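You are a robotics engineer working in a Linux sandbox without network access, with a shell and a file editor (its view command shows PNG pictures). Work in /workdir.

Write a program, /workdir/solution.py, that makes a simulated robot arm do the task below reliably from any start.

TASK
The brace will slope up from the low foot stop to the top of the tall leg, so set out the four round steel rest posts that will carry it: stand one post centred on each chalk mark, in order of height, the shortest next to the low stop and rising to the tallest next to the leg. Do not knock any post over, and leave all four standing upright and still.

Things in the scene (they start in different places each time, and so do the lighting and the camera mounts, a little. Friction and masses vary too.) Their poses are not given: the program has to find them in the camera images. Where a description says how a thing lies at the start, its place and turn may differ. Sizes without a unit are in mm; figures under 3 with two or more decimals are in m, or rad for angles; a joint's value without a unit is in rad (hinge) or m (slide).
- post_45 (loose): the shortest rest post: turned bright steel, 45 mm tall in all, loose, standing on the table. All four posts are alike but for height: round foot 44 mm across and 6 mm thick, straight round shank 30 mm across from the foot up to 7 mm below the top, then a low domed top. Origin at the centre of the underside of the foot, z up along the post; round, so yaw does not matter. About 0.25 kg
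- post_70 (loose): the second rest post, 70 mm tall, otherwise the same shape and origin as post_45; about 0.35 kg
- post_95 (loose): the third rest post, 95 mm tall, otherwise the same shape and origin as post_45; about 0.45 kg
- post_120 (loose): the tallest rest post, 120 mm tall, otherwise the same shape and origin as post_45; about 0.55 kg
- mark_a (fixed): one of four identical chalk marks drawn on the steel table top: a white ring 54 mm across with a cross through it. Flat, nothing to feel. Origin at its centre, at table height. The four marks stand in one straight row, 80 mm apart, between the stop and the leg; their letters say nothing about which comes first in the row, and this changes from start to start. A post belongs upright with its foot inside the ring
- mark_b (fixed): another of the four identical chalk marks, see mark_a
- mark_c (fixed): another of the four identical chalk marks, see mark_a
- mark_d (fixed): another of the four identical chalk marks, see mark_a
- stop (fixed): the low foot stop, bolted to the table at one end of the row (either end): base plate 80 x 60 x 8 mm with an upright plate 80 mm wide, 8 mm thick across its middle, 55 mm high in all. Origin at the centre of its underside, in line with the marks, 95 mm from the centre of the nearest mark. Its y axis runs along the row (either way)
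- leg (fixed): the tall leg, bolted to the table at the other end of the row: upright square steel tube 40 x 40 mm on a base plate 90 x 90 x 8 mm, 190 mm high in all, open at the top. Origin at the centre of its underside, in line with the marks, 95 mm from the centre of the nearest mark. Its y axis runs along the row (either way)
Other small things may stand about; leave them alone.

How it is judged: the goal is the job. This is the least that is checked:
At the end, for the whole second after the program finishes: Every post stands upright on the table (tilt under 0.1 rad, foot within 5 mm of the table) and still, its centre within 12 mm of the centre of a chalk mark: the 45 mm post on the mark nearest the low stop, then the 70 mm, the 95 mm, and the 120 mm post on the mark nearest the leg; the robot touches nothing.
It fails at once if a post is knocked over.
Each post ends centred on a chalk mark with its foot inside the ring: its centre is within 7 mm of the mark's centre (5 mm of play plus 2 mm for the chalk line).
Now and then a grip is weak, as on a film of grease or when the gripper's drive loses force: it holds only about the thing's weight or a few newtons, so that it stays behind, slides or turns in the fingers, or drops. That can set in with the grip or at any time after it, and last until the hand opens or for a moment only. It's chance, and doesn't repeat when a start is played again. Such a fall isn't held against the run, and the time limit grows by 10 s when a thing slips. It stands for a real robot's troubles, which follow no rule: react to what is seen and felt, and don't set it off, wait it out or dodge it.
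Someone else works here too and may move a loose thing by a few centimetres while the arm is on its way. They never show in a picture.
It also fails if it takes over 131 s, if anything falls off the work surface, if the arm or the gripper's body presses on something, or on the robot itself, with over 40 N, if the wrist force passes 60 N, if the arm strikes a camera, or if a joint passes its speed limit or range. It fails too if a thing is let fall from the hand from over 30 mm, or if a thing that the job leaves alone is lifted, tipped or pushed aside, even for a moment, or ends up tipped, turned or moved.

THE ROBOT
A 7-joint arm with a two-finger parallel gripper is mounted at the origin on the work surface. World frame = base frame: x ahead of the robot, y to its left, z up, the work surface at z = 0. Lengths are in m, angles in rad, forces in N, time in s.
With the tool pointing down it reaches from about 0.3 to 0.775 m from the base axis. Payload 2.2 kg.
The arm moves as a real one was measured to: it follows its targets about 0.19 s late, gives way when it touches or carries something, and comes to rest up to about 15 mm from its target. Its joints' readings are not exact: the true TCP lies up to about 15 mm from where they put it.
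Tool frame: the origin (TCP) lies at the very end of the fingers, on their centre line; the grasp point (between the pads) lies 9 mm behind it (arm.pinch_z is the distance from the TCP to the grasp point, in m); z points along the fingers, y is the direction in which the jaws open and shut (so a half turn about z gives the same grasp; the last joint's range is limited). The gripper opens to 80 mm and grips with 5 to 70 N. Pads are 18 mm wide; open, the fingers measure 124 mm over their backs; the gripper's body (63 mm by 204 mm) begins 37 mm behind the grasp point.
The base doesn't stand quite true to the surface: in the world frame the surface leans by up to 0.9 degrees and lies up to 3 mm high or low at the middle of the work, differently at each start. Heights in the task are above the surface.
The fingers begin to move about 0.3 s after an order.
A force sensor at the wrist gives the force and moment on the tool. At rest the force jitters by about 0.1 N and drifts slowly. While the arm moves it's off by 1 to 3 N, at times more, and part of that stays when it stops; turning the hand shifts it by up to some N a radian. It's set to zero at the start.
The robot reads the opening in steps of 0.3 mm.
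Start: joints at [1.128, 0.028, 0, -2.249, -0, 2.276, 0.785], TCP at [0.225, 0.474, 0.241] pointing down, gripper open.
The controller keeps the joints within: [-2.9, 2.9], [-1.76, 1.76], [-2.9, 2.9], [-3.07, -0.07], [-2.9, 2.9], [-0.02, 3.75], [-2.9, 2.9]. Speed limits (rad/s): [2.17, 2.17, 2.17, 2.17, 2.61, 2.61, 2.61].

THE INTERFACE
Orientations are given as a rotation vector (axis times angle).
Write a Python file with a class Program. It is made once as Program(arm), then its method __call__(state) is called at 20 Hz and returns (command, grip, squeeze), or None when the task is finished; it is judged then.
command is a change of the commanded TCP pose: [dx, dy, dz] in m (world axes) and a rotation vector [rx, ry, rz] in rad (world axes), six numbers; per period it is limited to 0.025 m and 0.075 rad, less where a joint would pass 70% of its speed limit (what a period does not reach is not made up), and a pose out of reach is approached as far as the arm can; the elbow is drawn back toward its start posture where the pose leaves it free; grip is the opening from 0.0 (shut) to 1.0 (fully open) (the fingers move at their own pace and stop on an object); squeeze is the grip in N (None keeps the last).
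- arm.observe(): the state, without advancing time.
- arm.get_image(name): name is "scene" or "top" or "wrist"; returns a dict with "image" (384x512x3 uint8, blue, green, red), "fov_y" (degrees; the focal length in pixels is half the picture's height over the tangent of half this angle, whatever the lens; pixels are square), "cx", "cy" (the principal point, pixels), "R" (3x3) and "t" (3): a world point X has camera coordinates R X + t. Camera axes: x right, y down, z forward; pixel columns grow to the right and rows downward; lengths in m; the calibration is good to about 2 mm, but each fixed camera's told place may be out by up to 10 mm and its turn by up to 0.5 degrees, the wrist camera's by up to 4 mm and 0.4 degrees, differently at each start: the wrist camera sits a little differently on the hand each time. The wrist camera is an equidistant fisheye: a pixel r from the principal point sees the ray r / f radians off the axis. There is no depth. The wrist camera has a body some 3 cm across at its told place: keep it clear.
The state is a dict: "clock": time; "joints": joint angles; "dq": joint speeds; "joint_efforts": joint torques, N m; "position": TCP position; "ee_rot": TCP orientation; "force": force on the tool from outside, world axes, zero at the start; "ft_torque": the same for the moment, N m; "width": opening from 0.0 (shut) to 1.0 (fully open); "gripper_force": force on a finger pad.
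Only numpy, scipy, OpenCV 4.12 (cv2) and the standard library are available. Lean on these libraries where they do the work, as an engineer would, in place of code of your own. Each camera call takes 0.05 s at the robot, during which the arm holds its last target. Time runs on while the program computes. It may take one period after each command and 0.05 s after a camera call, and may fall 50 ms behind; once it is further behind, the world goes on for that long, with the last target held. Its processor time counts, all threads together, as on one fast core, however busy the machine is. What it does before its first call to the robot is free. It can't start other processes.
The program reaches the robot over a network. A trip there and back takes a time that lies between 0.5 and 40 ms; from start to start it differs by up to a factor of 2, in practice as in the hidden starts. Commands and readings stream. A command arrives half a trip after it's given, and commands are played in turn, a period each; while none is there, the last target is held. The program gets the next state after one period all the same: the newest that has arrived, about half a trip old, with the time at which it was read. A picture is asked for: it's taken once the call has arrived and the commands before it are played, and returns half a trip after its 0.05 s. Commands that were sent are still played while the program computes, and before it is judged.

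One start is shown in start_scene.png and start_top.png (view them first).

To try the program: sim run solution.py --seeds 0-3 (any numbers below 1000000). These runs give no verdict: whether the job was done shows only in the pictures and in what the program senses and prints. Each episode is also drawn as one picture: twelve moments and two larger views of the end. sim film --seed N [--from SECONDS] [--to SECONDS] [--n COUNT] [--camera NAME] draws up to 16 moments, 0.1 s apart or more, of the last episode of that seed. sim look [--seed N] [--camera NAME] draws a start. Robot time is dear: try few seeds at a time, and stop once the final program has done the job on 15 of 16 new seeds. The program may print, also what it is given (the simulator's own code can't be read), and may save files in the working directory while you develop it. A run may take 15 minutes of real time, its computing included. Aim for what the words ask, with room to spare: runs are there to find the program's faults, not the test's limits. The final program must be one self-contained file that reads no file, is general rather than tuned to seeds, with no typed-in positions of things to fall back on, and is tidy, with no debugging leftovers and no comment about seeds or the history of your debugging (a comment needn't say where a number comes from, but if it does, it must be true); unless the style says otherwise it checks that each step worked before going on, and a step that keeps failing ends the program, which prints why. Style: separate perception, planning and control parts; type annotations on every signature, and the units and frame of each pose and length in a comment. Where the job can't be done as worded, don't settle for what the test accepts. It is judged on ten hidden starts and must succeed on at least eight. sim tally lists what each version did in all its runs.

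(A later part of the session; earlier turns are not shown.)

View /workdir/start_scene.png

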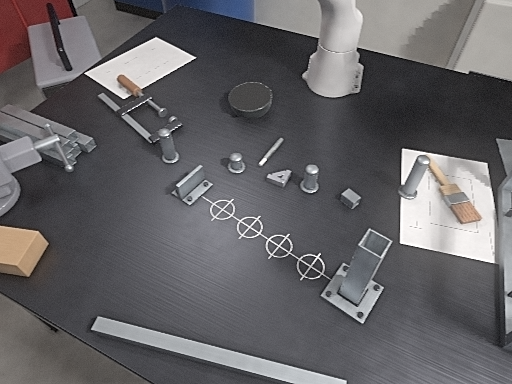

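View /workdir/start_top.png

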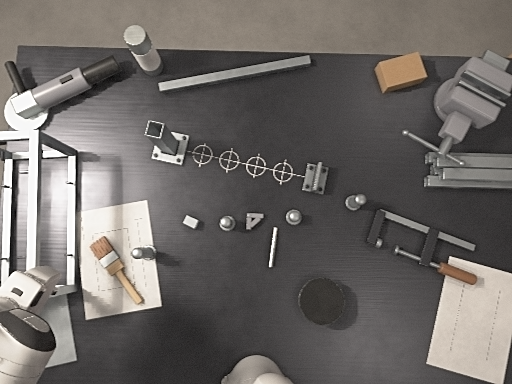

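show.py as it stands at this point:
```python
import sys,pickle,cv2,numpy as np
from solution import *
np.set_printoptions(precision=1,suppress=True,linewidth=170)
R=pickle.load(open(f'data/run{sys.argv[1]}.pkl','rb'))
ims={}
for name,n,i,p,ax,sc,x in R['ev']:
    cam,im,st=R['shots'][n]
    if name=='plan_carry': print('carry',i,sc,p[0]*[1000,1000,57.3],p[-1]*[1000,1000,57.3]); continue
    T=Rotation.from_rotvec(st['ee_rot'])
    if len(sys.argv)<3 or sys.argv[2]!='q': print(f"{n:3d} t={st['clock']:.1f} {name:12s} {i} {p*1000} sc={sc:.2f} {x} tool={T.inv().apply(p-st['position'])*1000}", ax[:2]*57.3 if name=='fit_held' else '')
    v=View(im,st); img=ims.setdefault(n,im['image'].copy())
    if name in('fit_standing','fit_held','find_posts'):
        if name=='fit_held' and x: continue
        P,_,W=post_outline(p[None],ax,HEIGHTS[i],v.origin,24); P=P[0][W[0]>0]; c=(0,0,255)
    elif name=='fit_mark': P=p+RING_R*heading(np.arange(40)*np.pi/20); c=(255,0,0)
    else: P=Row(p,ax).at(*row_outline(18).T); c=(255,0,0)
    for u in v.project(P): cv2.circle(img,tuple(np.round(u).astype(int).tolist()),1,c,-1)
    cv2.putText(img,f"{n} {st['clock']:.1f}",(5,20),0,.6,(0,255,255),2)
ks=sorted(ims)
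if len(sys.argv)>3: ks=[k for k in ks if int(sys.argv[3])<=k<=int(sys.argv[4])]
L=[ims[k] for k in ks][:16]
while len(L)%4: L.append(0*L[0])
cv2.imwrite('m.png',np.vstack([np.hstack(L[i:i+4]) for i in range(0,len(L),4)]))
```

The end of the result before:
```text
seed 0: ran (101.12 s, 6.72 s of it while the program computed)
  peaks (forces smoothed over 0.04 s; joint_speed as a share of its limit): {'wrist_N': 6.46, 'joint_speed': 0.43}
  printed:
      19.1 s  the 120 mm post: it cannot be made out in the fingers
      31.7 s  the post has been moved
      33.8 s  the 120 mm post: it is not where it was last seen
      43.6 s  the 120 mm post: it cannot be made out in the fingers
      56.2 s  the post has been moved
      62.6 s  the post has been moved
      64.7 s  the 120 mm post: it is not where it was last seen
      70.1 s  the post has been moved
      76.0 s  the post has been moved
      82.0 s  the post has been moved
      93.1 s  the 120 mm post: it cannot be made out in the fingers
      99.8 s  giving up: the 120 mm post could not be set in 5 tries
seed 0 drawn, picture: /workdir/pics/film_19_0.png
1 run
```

```bash
cd /workdir; python3 show.py 0 | head -50
```

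View /workdir/m.png

```text
  4 t=6.7 refind_row   -1 [659.  -30.4  10.5] sc=0.31 None tool=[  91.6 -256.   269. ] 
  4 t=6.7 refind_row   -1 [650.  -31.3  10.7] sc=0.50 None tool=[  83.9 -251.3  269. ] 
  4 t=6.7 refind_row   -1 [643.2 -28.5   2.5] sc=0.42 None tool=[  76.6 -250.8  277.2] 
  4 t=6.7 find_posts   0 [462.  176.   10.7] sc=0.25 None tool=[-175.  -357.3  271.9] 
  4 t=6.7 find_posts   1 [438.  -52.   10.7] sc=0.30 None tool=[ -98.5 -141.2  270.6] 
  4 t=6.7 find_posts   2 [ 450.  -244.    10.7] sc=0.30 None tool=[ -5.   26.9 269.3] 
  4 t=6.7 find_posts   3 [562.  348.   10.7] sc=0.24 None tool=[-158.9 -555.6  272.1] 
  5 t=12.0 fit_standing 3 [570.8 351.   14.8] sc=0.30 0.016 tool=[  1.3  -8.4 221.8] 
  5 t=12.0 fit_standing 3 [570.9 351.2  13.2] sc=0.30 0.075 tool=[  1.3  -8.6 223.4] 
  6 t=14.2 fit_standing 3 [568.2 353.6  13.8] sc=0.41 0.016 tool=[ -5.2   1.6 133.2] 
  7 t=16.1 fit_standing 3 [566.1 355.3  10.2] sc=0.34 0.016 tool=[-2.8 -0.3 94.5] 
  7 t=16.1 fit_standing 3 [566.1 355.3  10.2] sc=0.34 0.075 tool=[-2.8 -0.3 94.5] 
carry 3 0.045 [566.1 355.3 -25.4] [643.8  88.6 -71.8]
  8 t=19.1 fit_held     3 [567.8 356.5  54.9] sc=0.23 False tool=[-0.5  0.5 90.3] [-0.8  0.4]
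  8 t=19.1 fit_held     3 [567.6 356.5  54.1] sc=0.24 True tool=[-0.6  0.6 91.1] [-1.1  0.5]
  9 t=27.6 fit_standing 3 [570.3 356.5   2.8] sc=0.29 0.016 tool=[  0.2  -5.  232.3] 
  9 t=27.6 fit_standing 3 [572.5 352.1  15.5] sc=0.29 0.075 tool=[  5.   -6.1 219.7] 
 10 t=29.9 fit_standing 3 [568.3 356.3  10.7] sc=0.33 0.016 tool=[ -3.6   4.5 137.1] 
 10 t=29.9 fit_standing 3 [568.4 356.2  10.8] sc=0.33 0.075 tool=[ -3.5   4.5 137. ] 
 11 t=31.7 fit_standing 3 [568.  358.4  10.6] sc=0.22 0.016 tool=[-1.6 -0.9 91.1] 
 11 t=31.7 fit_standing 3 [568.  358.5  10.5] sc=0.22 0.075 tool=[-1.7 -0.9 91.3] 
 12 t=33.8 fit_standing 3 [569.8 353.8  12.9] sc=0.27 0.016 tool=[  3.1  -0.5 222.6] 
 12 t=33.8 fit_standing 3 [570.1 356.5   2.9] sc=0.27 0.075 tool=[  0.5  -1.4 232.6] 
 13 t=35.6 fit_standing 3 [570.5 351.5  14.2] sc=0.29 0.016 tool=[  4.8  -0.4 221.1] 
 13 t=35.6 fit_standing 3 [570.5 351.4  14.4] sc=0.29 0.075 tool=[  4.9  -0.4 220.9] 
 14 t=39.1 fit_standing 3 [567.7 353.3  14.1] sc=0.41 0.016 tool=[ -3.6  -1.8 131.5] 
 15 t=40.7 fit_standing 3 [565.7 354.9  10.1] sc=0.34 0.016 tool=[-3.3 -0.1 92.8] 
 15 t=40.7 fit_standing 3 [565.7 354.9  10.1] sc=0.34 0.075 tool=[-3.3 -0.1 92.8] 
carry 3 0.045 [565.7 354.9 -25.4] [643.8  88.6 -71.8]
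 16 t=43.6 fit_held     3 [565.7 355.2  55.6] sc=0.24 False tool=[-0.6  0.6 91.1] [-1.1  0.2]
 16 t=43.6 fit_held     3 [547.6 364.4  32.8] sc=0.25 True tool=[-21.    0.2 113.9] [ 9.4 -4.8]
 17 t=52.3 fit_standing 3 [569.7 350.8  14.9] sc=0.27 0.016 tool=[  5.   -3.4 220.2] 
 17 t=52.3 fit_standing 3 [572.2 352.   14. ] sc=0.28 0.075 tool=[  4.3  -6.1 221.1] 
 18 t=54.1 fit_standing 3 [567.1 358.    7.8] sc=0.32 0.016 tool=[ -6.3   4.  137.5] 
 18 t=54.1 fit_standing 3 [567.5 356.7   9.5] sc=0.32 0.075 tool=[ -4.9   3.9 135.8] 
 19 t=56.2 fit_standing 3 [567.8 357.7  11.3] sc=0.23 0.016 tool=[-0.8 -1.4 87.2] 
 19 t=56.2 fit_standing 3 [567.  360.5   1.7] sc=0.24 0.075 tool=[-3.7 -1.4 96.8] 
 20 t=58.3 fit_standing 3 [572.1 352.   13.9] sc=0.28 0.016 tool=[  5.8  -3.8 220.5] 
 20 t=58.3 fit_standing 3 [572.1 352.   14. ] sc=0.28 0.075 tool=[  5.8  -3.9 220.5] 
 21 t=60.6 fit_standing 3 [567.5 357.3   8.8] sc=0.32 0.016 tool=[ -5.6   5.3 137.5] 
 21 t=60.6 fit_standing 3 [567.4 357.4   8.6] sc=0.32 0.075 tool=[ -5.7   5.3 137.6] 
 22 t=62.6 fit_standing 3 [567.6 361.    0.8] sc=0.22 0.016 tool=[-3.6 -0.3 98.7] 
 22 t=62.6 fit_standing 3 [567.9 358.1  10. ] sc=0.23 0.075 tool=[-0.7  0.1 89.5] 
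 23 t=64.7 fit_standing 3 [569.9 355.1   4.6] sc=0.27 0.016 tool=[  3.7  -1.7 229.1] 
 23 t=64.7 fit_standing 3 [569.9 355.    4.9] sc=0.27 0.075 tool=[  3.8  -1.7 228.7] 
 24 t=66.5 fit_standing 3 [569.9 350.6  15.2] sc=0.28 0.016 tool=[  5.4   0.3 218.4] 
 24 t=66.5 fit_standing 3 [569.8 350.7  15. ] sc=0.28 0.075 tool=[  5.3   0.3 218.5] 
 25 t=68.4 fit_standing 3 [569.2 355.5  12.6] sc=0.32 0.016 tool=[ -6.    0.2 134.1] 
 25 t=68.4 fit_standing 3 [569.2 355.5  12.4] sc=0.32 0.075 tool=[ -5.9   0.2 134.2] 
 26 t=70.1 fit_standing 3 [567.9 357.5  10.7] sc=0.25 0.016 tool=[-2.4  0.  91.9]
```

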